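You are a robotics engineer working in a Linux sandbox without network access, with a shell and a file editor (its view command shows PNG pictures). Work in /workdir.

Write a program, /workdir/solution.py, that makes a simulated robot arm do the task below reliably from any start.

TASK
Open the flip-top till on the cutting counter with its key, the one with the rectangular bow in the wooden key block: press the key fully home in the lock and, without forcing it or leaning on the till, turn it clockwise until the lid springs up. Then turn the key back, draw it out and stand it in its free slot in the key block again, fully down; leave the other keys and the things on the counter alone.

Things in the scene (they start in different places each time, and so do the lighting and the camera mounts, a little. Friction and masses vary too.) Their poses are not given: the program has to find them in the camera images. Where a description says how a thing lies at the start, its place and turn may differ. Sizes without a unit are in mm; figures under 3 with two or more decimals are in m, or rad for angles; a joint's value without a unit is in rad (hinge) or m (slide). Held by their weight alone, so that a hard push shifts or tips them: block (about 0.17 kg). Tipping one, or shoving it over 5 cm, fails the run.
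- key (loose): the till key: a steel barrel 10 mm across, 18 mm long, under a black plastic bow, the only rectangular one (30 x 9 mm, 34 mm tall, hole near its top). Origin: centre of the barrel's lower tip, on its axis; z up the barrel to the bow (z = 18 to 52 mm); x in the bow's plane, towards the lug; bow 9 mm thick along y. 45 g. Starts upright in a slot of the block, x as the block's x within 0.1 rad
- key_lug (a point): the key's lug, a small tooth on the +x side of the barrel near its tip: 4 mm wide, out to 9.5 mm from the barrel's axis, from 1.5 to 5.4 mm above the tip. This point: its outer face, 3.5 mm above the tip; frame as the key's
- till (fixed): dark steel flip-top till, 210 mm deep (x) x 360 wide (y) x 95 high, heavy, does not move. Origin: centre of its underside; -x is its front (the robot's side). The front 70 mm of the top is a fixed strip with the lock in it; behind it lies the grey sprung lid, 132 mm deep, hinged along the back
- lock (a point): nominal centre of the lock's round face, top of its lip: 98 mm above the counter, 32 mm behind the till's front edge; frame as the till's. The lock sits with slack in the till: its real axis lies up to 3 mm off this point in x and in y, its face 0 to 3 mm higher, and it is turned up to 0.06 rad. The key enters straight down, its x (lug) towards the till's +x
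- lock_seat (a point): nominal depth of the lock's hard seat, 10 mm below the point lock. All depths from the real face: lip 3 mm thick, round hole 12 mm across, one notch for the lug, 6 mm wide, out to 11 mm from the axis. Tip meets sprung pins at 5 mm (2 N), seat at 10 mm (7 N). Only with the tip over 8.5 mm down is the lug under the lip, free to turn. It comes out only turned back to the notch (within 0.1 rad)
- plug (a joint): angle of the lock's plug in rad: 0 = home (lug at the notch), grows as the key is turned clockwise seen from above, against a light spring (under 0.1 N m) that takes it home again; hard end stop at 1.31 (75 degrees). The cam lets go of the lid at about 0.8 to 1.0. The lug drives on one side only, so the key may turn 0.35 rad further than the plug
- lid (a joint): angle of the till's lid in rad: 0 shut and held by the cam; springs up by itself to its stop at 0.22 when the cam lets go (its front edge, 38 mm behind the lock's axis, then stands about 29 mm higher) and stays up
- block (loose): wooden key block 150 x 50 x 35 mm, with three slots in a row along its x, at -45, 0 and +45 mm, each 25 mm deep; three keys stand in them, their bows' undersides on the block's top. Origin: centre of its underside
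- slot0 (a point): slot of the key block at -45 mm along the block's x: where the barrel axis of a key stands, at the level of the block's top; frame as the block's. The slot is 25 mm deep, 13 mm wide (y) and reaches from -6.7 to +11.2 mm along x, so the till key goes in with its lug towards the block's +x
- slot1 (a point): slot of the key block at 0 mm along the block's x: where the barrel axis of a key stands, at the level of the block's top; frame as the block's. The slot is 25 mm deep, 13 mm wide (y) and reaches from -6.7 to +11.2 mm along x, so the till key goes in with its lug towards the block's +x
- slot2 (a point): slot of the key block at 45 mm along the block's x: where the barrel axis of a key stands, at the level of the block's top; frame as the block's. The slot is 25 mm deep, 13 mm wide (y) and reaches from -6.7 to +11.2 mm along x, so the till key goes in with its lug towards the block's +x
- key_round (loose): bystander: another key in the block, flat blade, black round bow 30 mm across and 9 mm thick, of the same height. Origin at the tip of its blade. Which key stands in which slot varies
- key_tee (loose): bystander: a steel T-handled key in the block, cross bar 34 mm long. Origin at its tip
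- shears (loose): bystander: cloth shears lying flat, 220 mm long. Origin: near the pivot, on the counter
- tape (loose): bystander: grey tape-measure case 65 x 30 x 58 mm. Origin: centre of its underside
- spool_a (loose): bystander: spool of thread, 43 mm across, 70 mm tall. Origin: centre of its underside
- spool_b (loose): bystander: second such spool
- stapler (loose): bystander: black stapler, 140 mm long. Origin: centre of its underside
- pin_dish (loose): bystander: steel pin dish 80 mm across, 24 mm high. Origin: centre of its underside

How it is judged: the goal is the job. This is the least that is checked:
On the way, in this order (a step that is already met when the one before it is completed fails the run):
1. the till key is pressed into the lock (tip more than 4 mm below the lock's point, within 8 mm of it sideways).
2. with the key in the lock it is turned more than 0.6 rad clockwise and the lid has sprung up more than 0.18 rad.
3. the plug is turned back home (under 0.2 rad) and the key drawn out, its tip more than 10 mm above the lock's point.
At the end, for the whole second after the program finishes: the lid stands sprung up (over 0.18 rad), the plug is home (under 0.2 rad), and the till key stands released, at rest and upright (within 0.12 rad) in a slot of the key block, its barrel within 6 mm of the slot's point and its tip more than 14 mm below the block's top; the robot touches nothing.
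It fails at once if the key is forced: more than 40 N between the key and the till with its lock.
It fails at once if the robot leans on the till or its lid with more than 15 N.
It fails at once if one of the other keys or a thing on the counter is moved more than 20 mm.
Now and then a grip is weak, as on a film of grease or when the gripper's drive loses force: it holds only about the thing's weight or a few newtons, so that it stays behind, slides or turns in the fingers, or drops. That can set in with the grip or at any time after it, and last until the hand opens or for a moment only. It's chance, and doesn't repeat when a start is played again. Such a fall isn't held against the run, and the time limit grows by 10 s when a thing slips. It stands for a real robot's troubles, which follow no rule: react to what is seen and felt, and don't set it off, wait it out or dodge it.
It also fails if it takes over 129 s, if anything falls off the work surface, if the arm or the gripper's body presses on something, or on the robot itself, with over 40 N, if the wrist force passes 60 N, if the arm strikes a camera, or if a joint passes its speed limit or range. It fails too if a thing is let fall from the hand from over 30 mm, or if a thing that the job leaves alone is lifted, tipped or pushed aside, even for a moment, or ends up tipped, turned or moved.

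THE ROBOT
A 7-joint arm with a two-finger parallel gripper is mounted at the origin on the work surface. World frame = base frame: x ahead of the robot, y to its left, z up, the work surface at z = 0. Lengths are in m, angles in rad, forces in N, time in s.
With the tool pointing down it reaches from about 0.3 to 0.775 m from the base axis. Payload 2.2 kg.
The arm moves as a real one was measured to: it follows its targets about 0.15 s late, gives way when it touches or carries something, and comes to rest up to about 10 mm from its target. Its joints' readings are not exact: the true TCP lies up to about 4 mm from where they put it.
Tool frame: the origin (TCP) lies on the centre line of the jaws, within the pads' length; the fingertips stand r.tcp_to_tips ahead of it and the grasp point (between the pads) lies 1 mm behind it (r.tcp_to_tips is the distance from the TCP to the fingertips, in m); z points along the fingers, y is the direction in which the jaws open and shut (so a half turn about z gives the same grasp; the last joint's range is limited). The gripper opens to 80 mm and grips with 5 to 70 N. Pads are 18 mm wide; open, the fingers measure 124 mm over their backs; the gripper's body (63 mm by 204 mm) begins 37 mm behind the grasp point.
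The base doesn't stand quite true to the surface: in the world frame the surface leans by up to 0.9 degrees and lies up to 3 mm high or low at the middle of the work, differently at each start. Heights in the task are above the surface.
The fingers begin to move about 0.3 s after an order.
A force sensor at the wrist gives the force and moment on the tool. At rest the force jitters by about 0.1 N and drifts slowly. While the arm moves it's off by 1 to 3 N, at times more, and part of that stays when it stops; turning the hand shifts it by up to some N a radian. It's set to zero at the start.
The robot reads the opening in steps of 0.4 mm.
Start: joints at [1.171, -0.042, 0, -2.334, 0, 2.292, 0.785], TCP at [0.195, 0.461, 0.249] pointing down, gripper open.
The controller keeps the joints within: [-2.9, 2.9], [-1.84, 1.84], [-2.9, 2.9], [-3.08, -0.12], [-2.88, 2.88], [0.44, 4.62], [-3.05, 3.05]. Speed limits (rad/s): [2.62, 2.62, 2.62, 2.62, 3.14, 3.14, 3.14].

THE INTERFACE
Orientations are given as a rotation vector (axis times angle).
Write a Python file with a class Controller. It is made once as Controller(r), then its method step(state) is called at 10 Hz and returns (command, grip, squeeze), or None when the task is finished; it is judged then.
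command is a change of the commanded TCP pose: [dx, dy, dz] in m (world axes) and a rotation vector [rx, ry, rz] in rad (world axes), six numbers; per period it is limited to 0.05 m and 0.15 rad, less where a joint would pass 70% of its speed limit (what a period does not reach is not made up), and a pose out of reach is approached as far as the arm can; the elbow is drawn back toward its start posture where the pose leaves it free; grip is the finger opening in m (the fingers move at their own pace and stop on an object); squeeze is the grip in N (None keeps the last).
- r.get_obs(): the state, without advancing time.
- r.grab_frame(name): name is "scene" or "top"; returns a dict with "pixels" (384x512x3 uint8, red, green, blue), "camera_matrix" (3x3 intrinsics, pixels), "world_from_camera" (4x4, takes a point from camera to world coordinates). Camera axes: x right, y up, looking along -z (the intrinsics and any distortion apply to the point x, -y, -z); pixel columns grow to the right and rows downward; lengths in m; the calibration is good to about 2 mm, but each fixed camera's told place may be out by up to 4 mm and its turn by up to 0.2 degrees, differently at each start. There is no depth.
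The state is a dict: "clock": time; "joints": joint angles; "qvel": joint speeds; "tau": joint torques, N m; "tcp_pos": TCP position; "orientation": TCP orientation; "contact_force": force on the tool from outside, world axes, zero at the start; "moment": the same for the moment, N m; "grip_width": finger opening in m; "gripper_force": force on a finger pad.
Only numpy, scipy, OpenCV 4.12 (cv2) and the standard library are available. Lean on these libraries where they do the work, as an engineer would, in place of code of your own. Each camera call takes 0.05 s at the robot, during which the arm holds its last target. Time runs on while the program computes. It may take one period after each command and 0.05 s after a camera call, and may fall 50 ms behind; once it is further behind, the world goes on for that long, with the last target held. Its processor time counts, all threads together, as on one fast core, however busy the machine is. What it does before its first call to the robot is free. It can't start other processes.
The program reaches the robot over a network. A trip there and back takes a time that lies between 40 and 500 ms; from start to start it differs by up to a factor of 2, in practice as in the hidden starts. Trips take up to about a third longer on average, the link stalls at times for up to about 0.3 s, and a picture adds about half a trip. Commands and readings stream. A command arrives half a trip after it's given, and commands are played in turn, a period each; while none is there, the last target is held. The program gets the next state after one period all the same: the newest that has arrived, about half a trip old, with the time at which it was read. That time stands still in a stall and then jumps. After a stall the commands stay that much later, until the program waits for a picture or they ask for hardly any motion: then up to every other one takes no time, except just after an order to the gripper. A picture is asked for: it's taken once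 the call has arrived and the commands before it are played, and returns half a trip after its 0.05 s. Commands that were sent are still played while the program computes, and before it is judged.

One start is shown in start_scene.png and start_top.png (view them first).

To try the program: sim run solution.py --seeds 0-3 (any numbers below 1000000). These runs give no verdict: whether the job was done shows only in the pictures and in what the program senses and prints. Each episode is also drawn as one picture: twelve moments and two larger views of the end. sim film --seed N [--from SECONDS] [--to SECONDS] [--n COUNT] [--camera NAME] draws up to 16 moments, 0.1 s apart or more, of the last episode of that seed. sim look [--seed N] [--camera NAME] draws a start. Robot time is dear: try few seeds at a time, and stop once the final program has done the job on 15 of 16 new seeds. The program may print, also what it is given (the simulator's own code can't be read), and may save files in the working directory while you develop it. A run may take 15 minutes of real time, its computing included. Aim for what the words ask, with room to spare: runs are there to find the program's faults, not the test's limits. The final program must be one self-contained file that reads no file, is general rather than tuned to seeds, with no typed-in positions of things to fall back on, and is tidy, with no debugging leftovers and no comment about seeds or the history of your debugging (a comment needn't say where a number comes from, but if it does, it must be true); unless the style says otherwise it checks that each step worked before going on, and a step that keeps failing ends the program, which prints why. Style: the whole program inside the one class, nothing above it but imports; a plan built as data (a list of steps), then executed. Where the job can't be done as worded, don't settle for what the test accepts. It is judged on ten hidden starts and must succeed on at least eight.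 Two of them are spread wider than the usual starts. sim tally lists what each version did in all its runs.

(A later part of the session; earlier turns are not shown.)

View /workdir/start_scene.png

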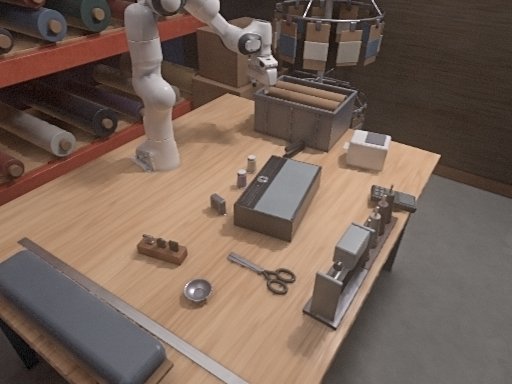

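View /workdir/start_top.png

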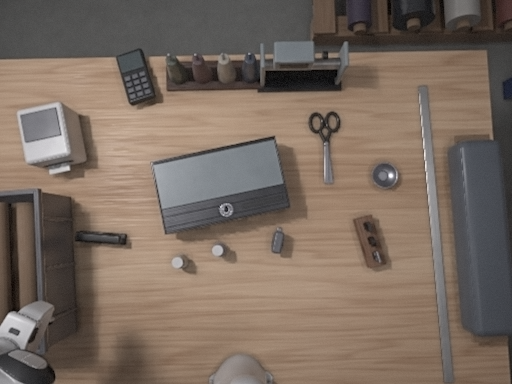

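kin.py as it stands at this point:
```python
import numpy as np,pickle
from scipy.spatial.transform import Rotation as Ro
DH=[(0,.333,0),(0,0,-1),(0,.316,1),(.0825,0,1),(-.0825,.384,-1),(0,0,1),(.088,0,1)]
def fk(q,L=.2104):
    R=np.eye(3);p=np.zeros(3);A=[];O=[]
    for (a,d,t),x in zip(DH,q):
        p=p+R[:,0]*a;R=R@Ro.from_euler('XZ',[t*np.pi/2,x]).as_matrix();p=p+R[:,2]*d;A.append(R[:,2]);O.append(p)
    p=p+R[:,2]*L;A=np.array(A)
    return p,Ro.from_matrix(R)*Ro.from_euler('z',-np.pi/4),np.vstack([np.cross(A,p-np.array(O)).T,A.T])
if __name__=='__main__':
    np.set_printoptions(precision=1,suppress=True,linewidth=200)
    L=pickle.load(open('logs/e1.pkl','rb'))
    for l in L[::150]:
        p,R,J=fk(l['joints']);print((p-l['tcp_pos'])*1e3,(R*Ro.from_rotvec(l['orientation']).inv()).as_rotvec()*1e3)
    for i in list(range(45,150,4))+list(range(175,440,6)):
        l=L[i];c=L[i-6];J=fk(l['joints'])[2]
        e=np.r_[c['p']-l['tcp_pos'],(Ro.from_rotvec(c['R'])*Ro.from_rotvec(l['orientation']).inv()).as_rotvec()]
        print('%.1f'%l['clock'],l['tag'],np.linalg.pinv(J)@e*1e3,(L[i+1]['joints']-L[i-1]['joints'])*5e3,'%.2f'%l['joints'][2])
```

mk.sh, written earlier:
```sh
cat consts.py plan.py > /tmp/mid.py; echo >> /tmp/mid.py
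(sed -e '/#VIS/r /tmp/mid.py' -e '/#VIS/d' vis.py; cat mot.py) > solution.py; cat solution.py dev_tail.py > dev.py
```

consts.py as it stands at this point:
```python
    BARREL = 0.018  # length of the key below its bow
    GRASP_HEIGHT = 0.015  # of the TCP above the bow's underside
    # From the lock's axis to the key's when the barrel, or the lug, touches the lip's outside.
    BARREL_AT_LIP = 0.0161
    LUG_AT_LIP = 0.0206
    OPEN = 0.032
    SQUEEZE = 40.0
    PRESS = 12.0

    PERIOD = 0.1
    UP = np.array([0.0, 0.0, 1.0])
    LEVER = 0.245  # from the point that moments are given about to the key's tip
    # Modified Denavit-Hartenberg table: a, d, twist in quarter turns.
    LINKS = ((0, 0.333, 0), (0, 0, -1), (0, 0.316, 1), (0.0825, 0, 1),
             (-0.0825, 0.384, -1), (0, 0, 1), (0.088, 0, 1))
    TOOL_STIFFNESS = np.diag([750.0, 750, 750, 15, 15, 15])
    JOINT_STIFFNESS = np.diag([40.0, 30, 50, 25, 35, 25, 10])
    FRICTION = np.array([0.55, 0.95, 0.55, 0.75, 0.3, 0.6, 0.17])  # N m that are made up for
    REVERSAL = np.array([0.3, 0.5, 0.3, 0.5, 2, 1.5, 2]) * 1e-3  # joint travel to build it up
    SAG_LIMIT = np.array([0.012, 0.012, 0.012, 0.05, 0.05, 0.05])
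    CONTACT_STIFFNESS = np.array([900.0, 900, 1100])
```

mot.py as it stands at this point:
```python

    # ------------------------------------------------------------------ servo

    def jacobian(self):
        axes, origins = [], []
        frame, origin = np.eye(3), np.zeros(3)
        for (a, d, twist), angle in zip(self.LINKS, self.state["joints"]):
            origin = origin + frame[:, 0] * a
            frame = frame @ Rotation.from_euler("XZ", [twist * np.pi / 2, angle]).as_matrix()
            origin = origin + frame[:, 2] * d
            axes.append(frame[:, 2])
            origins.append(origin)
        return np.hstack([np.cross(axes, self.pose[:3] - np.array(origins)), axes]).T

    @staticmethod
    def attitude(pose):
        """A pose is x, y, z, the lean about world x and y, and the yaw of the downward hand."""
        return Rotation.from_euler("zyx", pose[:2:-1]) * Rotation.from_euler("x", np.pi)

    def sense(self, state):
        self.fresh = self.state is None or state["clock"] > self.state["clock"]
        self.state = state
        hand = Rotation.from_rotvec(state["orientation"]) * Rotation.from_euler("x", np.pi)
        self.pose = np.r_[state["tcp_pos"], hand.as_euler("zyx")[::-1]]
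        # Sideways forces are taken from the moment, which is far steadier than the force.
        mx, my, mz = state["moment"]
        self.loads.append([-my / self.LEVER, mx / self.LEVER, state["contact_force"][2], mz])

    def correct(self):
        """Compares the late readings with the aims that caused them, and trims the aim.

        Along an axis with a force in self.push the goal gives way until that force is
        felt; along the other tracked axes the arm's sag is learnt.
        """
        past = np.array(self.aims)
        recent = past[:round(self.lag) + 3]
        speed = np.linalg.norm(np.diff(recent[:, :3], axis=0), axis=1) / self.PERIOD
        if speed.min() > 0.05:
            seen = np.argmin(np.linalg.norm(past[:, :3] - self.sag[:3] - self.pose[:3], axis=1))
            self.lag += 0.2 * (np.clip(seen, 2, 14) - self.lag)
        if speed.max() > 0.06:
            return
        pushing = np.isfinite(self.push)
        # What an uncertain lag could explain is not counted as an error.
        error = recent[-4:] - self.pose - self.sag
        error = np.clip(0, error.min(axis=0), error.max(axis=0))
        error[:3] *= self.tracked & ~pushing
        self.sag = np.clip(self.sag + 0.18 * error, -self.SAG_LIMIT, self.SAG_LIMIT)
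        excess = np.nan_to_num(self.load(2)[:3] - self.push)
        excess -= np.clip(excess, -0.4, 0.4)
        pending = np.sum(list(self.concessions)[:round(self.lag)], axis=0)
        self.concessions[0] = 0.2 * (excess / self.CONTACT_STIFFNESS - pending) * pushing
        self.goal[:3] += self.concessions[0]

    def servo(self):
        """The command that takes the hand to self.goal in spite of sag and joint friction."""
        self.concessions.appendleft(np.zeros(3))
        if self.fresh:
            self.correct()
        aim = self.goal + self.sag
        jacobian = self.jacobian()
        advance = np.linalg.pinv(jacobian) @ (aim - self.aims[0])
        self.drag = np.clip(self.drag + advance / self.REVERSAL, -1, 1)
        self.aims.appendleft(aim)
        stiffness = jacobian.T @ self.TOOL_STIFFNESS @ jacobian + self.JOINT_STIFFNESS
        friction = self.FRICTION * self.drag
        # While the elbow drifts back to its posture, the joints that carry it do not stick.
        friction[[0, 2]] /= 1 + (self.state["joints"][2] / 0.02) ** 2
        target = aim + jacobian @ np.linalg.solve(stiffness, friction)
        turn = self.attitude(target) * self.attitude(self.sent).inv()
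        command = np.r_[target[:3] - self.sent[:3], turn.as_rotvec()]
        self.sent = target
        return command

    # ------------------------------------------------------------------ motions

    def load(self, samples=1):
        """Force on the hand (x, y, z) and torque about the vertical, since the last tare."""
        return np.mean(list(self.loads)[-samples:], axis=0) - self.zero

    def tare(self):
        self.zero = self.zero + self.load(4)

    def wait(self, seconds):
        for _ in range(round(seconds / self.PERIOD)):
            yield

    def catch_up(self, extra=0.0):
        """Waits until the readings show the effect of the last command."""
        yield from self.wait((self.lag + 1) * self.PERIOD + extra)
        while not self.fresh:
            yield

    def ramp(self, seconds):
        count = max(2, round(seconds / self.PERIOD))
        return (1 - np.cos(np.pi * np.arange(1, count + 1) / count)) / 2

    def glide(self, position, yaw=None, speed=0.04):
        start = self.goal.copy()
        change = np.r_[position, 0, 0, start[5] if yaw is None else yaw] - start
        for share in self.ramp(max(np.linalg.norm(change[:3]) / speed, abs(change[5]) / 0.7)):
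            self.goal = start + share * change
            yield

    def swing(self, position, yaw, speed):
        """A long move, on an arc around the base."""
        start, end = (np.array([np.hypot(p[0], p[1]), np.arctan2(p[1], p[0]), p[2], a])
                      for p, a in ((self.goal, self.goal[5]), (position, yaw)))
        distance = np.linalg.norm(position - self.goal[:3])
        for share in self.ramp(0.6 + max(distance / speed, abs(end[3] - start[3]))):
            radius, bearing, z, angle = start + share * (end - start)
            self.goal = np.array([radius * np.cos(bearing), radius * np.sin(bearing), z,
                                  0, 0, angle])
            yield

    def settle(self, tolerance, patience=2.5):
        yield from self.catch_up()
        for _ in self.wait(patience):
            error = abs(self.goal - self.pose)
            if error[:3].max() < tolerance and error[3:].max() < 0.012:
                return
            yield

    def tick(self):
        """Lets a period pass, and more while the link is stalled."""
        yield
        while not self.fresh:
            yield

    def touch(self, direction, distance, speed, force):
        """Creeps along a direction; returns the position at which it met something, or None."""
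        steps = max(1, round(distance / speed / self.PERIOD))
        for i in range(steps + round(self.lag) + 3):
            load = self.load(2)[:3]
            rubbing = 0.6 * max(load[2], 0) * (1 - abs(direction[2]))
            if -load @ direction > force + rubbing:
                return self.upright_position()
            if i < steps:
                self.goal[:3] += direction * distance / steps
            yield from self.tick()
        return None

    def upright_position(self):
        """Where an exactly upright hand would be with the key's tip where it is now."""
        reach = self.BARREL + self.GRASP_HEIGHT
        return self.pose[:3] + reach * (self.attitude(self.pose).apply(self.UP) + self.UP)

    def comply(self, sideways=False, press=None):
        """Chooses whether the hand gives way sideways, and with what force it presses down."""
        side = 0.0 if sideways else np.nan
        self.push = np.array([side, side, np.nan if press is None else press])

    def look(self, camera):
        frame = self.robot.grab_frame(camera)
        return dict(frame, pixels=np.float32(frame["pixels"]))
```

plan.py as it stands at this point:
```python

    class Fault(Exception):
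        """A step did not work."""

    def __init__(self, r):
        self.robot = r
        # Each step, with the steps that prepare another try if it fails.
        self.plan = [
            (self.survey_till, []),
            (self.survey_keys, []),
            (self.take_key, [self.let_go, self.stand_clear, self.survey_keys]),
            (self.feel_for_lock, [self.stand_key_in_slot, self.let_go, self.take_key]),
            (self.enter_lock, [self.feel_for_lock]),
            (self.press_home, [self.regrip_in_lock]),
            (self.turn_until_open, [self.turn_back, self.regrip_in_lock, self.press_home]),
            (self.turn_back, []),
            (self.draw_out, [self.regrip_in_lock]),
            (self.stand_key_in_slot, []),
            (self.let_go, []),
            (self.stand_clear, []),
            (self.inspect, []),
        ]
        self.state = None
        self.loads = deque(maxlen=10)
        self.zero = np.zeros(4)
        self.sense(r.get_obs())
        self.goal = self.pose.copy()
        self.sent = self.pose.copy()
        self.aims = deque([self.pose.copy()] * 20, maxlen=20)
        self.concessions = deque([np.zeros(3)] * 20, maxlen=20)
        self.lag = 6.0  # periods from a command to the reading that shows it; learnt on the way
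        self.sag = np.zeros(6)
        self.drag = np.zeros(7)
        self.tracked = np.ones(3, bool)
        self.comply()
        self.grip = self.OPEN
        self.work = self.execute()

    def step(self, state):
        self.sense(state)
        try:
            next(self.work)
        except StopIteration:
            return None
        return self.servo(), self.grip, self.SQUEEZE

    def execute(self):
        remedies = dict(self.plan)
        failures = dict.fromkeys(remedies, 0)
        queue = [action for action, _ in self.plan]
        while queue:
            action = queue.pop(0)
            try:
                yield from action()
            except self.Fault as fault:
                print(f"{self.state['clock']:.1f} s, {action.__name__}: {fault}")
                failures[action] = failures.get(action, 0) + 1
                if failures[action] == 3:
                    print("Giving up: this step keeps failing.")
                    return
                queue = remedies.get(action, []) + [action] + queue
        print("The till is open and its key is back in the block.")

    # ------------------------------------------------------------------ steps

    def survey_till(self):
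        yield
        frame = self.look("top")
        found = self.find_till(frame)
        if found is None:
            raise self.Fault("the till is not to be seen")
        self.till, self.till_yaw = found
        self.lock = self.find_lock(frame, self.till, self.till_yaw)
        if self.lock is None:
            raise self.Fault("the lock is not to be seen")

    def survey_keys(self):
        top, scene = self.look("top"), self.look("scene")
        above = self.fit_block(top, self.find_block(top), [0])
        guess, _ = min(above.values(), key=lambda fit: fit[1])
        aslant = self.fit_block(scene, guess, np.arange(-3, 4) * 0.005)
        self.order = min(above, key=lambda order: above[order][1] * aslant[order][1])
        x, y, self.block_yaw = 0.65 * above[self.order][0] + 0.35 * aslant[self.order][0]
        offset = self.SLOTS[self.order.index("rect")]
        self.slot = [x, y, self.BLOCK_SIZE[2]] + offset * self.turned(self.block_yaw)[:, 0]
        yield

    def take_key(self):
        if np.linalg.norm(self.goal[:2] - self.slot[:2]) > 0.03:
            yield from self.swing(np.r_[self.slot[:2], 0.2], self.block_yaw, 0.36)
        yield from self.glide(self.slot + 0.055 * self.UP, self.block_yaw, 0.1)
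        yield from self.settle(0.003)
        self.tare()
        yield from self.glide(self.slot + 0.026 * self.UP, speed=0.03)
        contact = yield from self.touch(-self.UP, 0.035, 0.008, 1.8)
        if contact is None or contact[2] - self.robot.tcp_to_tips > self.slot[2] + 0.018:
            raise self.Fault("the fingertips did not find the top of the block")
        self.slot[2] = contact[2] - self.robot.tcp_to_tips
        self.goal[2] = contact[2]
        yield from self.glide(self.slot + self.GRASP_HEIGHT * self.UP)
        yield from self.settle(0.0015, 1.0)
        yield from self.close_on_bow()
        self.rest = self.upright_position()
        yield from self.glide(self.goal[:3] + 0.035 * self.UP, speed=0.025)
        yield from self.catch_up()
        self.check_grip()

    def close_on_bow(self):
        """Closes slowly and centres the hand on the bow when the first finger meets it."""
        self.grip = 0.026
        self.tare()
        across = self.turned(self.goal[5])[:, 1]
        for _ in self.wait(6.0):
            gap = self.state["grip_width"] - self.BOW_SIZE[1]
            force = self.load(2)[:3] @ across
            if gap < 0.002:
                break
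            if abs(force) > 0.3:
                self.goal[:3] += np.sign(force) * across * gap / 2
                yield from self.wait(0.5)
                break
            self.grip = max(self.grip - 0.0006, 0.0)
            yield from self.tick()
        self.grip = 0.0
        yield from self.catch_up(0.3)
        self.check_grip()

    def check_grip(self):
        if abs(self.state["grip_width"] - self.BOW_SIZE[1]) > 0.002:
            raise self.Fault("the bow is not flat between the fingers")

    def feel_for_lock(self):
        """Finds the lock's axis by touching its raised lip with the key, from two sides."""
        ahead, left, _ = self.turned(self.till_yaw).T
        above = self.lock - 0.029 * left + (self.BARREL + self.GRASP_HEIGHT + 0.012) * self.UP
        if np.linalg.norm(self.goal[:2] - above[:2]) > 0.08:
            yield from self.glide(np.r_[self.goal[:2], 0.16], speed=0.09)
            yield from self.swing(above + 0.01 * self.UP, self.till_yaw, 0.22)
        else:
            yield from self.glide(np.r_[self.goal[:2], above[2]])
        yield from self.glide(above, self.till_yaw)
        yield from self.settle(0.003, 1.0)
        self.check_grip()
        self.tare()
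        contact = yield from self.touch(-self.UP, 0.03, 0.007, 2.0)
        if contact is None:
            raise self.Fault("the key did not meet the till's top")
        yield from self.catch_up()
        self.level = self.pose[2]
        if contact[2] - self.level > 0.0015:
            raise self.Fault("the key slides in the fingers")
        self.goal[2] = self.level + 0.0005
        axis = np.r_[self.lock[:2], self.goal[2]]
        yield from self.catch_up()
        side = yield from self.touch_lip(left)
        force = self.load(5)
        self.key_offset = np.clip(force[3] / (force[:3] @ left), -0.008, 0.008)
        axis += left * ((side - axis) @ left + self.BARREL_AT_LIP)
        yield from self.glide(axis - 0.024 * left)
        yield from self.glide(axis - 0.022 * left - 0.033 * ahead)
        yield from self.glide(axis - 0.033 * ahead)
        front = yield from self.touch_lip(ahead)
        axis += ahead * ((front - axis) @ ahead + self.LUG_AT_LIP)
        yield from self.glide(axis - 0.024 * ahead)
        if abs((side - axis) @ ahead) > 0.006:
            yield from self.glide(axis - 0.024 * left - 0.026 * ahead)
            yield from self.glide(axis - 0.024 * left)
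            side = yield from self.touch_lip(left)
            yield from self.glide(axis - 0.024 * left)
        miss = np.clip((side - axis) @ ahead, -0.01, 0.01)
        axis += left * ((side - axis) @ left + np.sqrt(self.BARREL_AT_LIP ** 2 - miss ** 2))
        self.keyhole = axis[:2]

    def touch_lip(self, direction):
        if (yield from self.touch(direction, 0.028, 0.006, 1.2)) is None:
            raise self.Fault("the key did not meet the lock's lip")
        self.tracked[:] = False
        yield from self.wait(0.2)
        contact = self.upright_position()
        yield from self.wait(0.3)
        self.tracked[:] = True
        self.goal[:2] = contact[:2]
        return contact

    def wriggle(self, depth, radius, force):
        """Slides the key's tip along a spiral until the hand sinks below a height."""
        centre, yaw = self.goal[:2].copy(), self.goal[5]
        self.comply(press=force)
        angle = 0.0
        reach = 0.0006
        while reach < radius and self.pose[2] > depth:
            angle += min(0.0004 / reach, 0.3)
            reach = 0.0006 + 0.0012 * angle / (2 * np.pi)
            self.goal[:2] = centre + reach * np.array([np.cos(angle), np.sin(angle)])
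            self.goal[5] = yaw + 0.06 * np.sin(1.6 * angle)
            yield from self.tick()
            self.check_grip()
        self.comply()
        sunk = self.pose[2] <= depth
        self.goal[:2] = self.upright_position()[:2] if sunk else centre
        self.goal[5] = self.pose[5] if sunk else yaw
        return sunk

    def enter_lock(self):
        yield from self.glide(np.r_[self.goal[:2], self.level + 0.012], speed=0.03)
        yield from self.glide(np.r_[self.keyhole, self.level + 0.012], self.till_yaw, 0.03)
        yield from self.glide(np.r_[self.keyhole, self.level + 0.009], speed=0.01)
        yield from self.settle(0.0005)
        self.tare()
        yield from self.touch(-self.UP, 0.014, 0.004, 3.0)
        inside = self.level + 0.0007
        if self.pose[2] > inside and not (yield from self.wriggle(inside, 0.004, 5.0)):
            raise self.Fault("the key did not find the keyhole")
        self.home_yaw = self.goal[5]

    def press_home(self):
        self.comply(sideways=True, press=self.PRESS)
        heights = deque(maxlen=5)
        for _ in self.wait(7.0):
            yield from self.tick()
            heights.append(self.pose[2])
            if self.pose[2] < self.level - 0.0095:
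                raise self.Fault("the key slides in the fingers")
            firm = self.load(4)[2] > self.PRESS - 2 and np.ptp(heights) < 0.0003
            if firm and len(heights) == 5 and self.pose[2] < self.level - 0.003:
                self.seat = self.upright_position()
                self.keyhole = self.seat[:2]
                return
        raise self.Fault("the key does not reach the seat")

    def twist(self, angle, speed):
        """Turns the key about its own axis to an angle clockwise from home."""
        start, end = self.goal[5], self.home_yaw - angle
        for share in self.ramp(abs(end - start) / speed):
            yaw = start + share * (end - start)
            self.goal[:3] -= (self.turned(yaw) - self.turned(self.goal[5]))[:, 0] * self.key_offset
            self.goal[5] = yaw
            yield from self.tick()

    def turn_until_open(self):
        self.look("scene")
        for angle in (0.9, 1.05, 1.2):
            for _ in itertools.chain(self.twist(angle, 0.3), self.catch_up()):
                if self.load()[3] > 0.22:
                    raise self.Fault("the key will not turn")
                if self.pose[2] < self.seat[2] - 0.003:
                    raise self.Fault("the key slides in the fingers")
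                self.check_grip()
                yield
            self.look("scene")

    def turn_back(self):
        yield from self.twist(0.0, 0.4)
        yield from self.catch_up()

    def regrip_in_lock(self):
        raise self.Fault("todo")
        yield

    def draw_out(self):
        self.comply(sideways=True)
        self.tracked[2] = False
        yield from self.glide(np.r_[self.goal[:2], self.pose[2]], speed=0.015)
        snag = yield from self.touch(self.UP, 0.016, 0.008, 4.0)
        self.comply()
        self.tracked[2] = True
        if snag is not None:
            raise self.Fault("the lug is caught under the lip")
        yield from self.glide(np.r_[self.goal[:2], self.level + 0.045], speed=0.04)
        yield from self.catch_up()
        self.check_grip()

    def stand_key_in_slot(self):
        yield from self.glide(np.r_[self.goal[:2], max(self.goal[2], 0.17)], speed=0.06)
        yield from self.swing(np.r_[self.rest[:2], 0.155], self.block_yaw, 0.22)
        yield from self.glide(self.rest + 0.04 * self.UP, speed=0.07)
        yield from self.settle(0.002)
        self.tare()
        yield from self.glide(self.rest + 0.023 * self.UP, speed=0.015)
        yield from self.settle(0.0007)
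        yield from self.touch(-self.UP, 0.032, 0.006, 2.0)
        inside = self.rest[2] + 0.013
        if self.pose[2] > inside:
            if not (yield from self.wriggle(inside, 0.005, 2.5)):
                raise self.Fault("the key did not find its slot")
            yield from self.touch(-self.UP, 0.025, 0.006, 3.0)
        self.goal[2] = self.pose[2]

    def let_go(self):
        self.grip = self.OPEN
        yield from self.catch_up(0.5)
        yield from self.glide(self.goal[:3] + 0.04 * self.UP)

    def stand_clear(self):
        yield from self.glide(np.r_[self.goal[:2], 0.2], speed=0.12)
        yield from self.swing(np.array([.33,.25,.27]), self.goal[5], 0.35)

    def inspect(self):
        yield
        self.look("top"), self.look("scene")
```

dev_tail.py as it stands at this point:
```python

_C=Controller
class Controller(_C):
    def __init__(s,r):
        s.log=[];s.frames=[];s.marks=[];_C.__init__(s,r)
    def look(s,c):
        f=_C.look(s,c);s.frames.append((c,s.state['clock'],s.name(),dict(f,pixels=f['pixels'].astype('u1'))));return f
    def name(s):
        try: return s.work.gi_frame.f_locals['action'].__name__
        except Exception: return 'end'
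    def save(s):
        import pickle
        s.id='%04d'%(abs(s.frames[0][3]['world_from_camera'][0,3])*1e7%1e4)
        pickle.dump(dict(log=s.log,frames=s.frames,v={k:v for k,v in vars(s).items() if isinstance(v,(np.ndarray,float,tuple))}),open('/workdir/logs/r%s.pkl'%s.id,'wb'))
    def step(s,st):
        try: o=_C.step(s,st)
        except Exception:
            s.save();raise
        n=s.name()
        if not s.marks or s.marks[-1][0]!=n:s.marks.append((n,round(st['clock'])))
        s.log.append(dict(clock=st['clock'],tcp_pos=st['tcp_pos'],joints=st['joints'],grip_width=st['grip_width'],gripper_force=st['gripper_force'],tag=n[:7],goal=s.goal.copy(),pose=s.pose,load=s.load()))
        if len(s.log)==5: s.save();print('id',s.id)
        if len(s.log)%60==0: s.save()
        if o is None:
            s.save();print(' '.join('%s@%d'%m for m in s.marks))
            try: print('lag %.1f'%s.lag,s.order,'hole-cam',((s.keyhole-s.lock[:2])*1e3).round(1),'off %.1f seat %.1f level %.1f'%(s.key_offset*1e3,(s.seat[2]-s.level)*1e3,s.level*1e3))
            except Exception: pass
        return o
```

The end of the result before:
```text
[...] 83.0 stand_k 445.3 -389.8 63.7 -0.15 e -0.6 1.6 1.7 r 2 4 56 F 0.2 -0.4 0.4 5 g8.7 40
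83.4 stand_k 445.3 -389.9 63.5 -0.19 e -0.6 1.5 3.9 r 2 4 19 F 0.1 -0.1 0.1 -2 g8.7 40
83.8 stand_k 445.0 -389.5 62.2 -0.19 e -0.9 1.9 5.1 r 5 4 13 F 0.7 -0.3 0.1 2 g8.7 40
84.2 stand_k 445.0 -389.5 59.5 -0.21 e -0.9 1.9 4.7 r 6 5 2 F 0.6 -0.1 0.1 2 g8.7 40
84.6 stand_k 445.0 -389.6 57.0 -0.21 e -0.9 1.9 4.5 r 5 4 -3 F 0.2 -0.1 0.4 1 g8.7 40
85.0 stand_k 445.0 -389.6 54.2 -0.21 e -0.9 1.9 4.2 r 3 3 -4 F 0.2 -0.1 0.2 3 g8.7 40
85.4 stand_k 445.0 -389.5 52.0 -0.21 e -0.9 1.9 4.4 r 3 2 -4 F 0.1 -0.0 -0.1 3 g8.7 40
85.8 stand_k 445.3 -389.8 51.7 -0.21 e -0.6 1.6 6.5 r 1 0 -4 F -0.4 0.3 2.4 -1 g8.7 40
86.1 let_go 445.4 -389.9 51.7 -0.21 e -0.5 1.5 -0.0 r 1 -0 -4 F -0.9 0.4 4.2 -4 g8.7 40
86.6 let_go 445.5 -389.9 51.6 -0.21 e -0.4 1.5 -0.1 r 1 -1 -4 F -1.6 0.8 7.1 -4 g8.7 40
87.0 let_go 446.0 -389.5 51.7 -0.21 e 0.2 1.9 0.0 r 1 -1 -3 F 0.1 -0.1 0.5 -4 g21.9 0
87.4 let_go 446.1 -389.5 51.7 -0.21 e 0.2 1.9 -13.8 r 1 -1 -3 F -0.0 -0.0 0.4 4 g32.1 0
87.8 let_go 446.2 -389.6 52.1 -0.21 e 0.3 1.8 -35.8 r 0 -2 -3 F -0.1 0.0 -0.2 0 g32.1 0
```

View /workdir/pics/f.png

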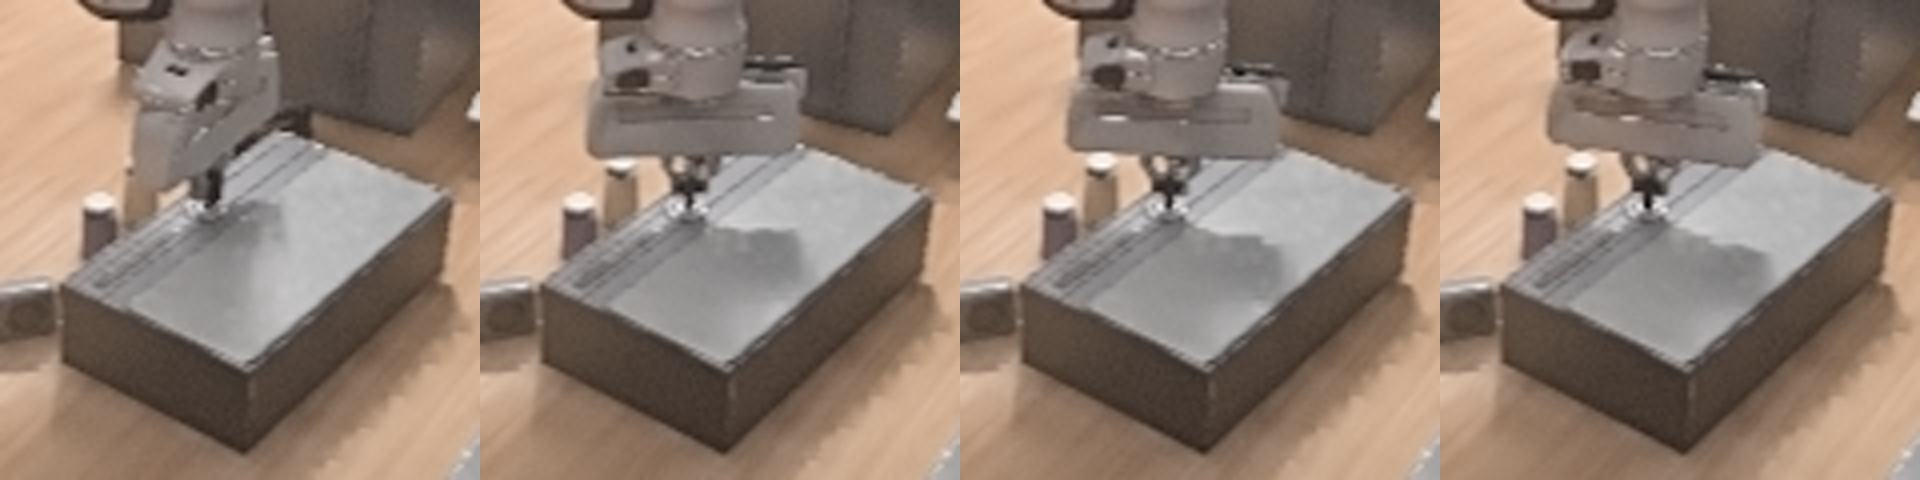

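```bash
cd /workdir; cat > idf.py <<'E'
# offline quasi-static model of the arm's vertical plane (joints 2,4,6), fitted to the logs
from kin import *
from scipy.optimize import least_squares
np.set_printoptions(precision=2,suppress=True,linewidth=200)
S=[]
for fn,a,b in(('e1',7.5,16),('e1',20,47),('e2',8,22),('e2',26.5,112)):
    L=pickle.load(open('logs/%s.pkl'%fn,'rb'));idx=[i for i,l in enumerate(L) if a<l['clock']<b]
    rows=[];M0=np.median([L[i]['moment'] for i in idx],0);F0=np.percentile([L[i]['contact_force'][2] for i in idx],30)
    for i in idx:
        l=L[i];J=fk(l['joints'])[2];be=np.arctan2(l['tcp_pos'][1],l['tcp_pos'][0]);c,s=np.cos(be),np.sin(be)
        P=np.array([[c,s,0,0,0,0],[0,0,1,0,0,0],[0,0,0,-s,c,0]]);Jp=P@J[:,[1,3,5]];q=l['joints'][[1,3,5]]
        cm=L[i-5];e=P@np.r_[cm['p']-l['tcp_pos'],(Ro.from_rotvec(cm['R'])*Ro.from_rotvec(l['orientation']).inv()).as_rotvec()]
        m=(l['moment']-M0)@[-s,c,0];fr=-m/.25
        rows.append((q,q+np.linalg.solve(Jp,e),Jp,Jp.T@[fr,l['contact_force'][2]-F0,-fr*.04]))
    S.append(rows)
def res(v,full=False):
    out=[]
    for k,rows in enumerate(S):
        q=rows[0][0].copy();bias=v[6+3*k:9+3*k];w=np.zeros(3)
        for qm,qc,J,ext in rows:
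            K=J.T@np.diag([750,750,v[3]])@J+np.diag([30,25,25])*v[4];t=K@(qc-q)+ext-bias;A=K*(1+v[5])
            for _ in range(12):
                for j in range(3):
                    r=t[j]-A[j]@w+A[j,j]*w[j];w[j]=np.sign(r)*max(abs(r)-v[j],0)/A[j,j]
            q=q+w;out.append(J@(q-qm)*[1e3,1e3,200])
    return np.array(out) if full else np.ravel(out)
f=least_squares(res,np.r_[1.2,1,.7,15,1,1.2,[-.8,1,.3]*4],diff_step=.01,loss='soft_l1',max_nfev=14,x_scale=np.r_[1,1,1,10,1,1,[1]*12])
print(f.x,res(f.x,1).std(0))
E
time python3 idf.py
```

```text
[ 2.23  1.68  1.91 -2.02  2.84  1.15 -0.47  0.77  0.26 -0.87  0.95  0.48 -0.51  1.22  0.1  -0.93  0.8   0.3 ] [1.07 0.53 0.55]

real	0m15.344s
user	0m17.554s
sys	0m0.092s
```

```bash
cd /workdir; export OMP_NUM_THREADS=1 OPENBLAS_NUM_THREADS=1; for d in 4 5 6; do sed -e "s/L\[i-5\]/L[i-$d]/; s/\[750,750,v\[3\]\]/[v[18],v[18],v[3]]/; s/np.diag(\[30,25,25\])\*v\[4\]/np.diag([v[4],v[19],v[20]])/; s/np.r_\[1.2,1,.7,15,1,1.2,\[-.8,1,.3\]\*4\]/np.r_[1.6,1.3,1.,12,50,1.2,[-.8,1,.3]*4,750,40,35]/; s/x_scale=np.r_\[1,1,1,10,1,1,\[1\]\*12\]/x_scale=np.r_[1,1,1,10,30,1,[1]*12,400,30,30]/; s/max_nfev=14/max_nfev=40/" idf.py > idf$d.py; (echo $d $(python3 idf$d.py)) & done;  sed -e "s/v\[3\]\]/15]/; s/\*v\[4\]//" idf.py > idf0.py; echo fixed $(python3 idf0.py); wait
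```

```text
fixed [ 1.48 0.51 0.89 24.07 0.82 1.11 -0.88 1.56 0.59 -0.97 1.18 0.49 -0.53 0.58 0.12 -0.99 0.96 0.36] [1.33 0.61 0.67]
4 [ 1.57 1.03 1.15 2.04 56.45 1.98 -0.44 0.67 0.24 -0.79 0.85 0.35 -0.34 0.76 0.07 -0.75 0.59 0.23 521.22 48.81 40.23] [1.11 0.77 0.51]
5 [ 1.66 0.82 1.27 -1.62 63.08 1.08 -0.38 0.78 0.21 -0.74 0.84 0.36 -0.38 0.67 0.06 -0.72 0.6 0.22 535. 34.5 46.86] [0.91 0.58 0.47]
6 [ 1.75 0.88 1.37 -3.44 67.36 0.21 -0.38 0.87 0.21 -0.73 0.86 0.39 -0.42 0.72 0.07 -0.71 0.64 0.22 570.04 34.24 51.79] [0.9 0.55 0.49]
/workdir/idf6.py:25: RuntimeWarning: overflow encountered in multiply
  q=q+w;out.append(J@(q-qm)*[1e3,1e3,200])
/workdir/idf6.py:21: RuntimeWarning: overflow encountered in matmul
  K=J.T@np.diag([v[18],v[18],v[3]])@J+np.diag([v[4],v[19],v[20]]);t=K@(qc-q)+ext-bias;A=K*(1+v[5])
/workdir/idf6.py:24: RuntimeWarning: invalid value encountered in matmul
  r=t[j]-A[j]@w+A[j,j]*w[j];w[j]=np.sign(r)*max(abs(r)-v[j],0)/A[j,j]
```

```bash
cd /workdir; cat > ed.py <<'E'
def rep(fn,*pairs):
    s=open(fn).read()
    for a,b in zip(pairs[::2],pairs[1::2]):
        assert s.count(a)==1,(s.count(a),a)
        s=s.replace(a,b)
    open(fn,'w').write(s)
def fun(fn,name,new):
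    import re
    s=open(fn).read();a=s.index('    def %s('%name)
    m=re.search(r'\n\n    (def |@|# ---)',s[a:]);b=a+m.start()+1 if m else len(s)
    open(fn,'w').write(s[:a]+new.lstrip('\n')+s[b:])
E
python3 - <<'E'
from ed import *
rep('consts.py','[750.0, 750, 750, 15, 15, 15]','[550.0, 550, 550, 3, 3, 3]','[40.0, 30, 50, 25, 35, 25, 10]','[60.0, 60, 60, 38, 45, 44, 20]','[0.55, 0.95, 0.55, 0.75, 0.3, 0.6, 0.17]','[0.45, 1.4, 0.45, 0.7, 0.3, 1.05, 0.17]','[0.012, 0.012, 0.012,','[0.016, 0.016, 0.016,')
rep('mot.py','''        turn = self.attitude(target)''','''        target[:3] = self.sent[:3] + (target - self.sent)[:3] / max(
            1, np.linalg.norm((target - self.sent)[:3]) / 0.048)
        turn = self.attitude(target)''',
'''        distance = np.linalg.norm(position - self.goal[:3])
        for share in self.ramp(0.6 + max(distance / speed, abs(end[3] - start[3]))):
            radius, bearing, z, angle = start + share * (end - start)
''','''        distance = np.linalg.norm((end - start)[:3] * [1, (start[0] + end[0]) / 2, 1])
        for share in self.ramp(0.6 + max(distance / speed, abs(end[3] - start[3]) / 0.8)):
            radius, bearing, z, angle = start + share * (end - start)
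            carried = self.turned(bearing - np.arctan2(self.goal[1], self.goal[0]))
            self.sag = (self.sag.reshape(2, 3) @ carried.T).ravel()
''',
'''            error = abs(self.goal - self.pose)
            if error[:3].max() < tolerance and error[3:].max() < 0.012:''','''            miss = np.linalg.norm((self.goal[:3] - self.upright_position()) * self.tracked)
            if miss < tolerance and abs(self.goal - self.pose)[3:].max() < 0.015:''')
rep('plan.py','''        yield from self.glide(np.r_[self.goal[:2], self.level + 0.012], speed=0.03)
        yield from self.glide(np.r_[self.keyhole, self.level + 0.012], self.till_yaw, 0.03)
        yield from self.glide(np.r_[self.keyhole, self.level + 0.009], speed=0.01)
        yield from self.settle(0.0005)
        self.tare()
        yield from self.touch(-self.UP, 0.014, 0.004, 3.0)
''','''        yield from self.glide(np.r_[self.goal[:2], self.level + 0.015], speed=0.03)
        yield from self.glide(np.r_[self.keyhole, self.level + 0.015], self.till_yaw, 0.035)
        self.tracked[2] = False
        yield from self.glide(np.r_[self.keyhole, self.level + 0.008], speed=0.01)
        yield from self.settle(0.0006)
        yield from self.touch(-self.UP, 0.016, 0.005, 3.0)
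        self.tracked[2] = True
''','''        yield from self.settle(0.002)
        self.tare()
        yield from self.glide(self.rest + 0.023 * self.UP, speed=0.015)
        yield from self.settle(0.0007)
        yield from self.touch(-self.UP, 0.032, 0.006, 2.0)
''','''        yield from self.settle(0.004)
        self.tare()
        self.tracked[2] = False
        yield from self.glide(self.rest + 0.023 * self.UP, speed=0.015)
        yield from self.settle(0.0008)
        yield from self.touch(-self.UP, 0.034, 0.007, 2.0)
        self.tracked[2] = True
''','(0.9, 1.05, 1.2)','(1.12, 1.29, 1.44)')
rep('dev_tail.py','pose=s.pose,','pose=s.pose,sag=s.sag.copy(),sent=s.sent.copy(),force=st["contact_force"],moment=st["moment"],')
E
sh mk.sh; sim run dev.py --seeds 1-3
```

```text
seed 1: ran (62.01 s, 0.81 s of it while the program computed)
  peaks (forces smoothed over 0.04 s; joint_speed as a share of its limit): {'wrist_N': 12.34, 'joint_speed': 0.25}
  printed:
    id 4215
    60.4 s, press_home: the key does not reach the seat
    60.4 s, regrip_in_lock: todo
    60.4 s, regrip_in_lock: todo
    60.4 s, regrip_in_lock: todo
    Giving up: this step keeps failing.
    survey_till@0 survey_keys@0 take_key@2 feel_for_lock@18 enter_lock@38 press_home@53 end@60
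seed 2: ran (88.95 s, 1.05 s of it while the program computed)
  peaks (forces smoothed over 0.04 s; joint_speed as a share of its limit): {'wrist_N': 14.23, 'joint_speed': 0.25}
  printed:
    id 1162
    The till is open and its key is back in the block.
    survey_till@0 survey_keys@0 take_key@3 feel_for_lock@22 enter_lock@41 press_home@48 turn_until_open@49 turn_back@58 draw_out@63 stand_key_in_slot@69 let_go@80 stand_clear@82 inspect@86 end@86
    lag 6.2 ('tee', 'rect', 'round') hole-cam [-0.5 -1.9] off -1.3 seat -6.2 level 129.0
seed 3: ran (60.46 s, 0.82 s of it while the program computed)
  peaks (forces smoothed over 0.04 s; joint_speed as a share of its limit): {'wrist_N': 13.83, 'joint_speed': 0.24}
  printed:
    id 8696
    58.7 s, press_home: the key does not reach the seat
    58.7 s, regrip_in_lock: todo
    58.7 s, regrip_in_lock: todo
    58.7 s, regrip_in_lock: todo
    Giving up: this step keeps failing.
    survey_till@0 survey_keys@0 take_key@2 feel_for_lock@21 enter_lock@45 press_home@52 end@59
seed 1 drawn, picture: /workdir/pics/film_22_1.png
seed 2 drawn, picture: /workdir/pics/film_22_2.png
seed 3 drawn, picture: /workdir/pics/film_22_3.png
3 run
```

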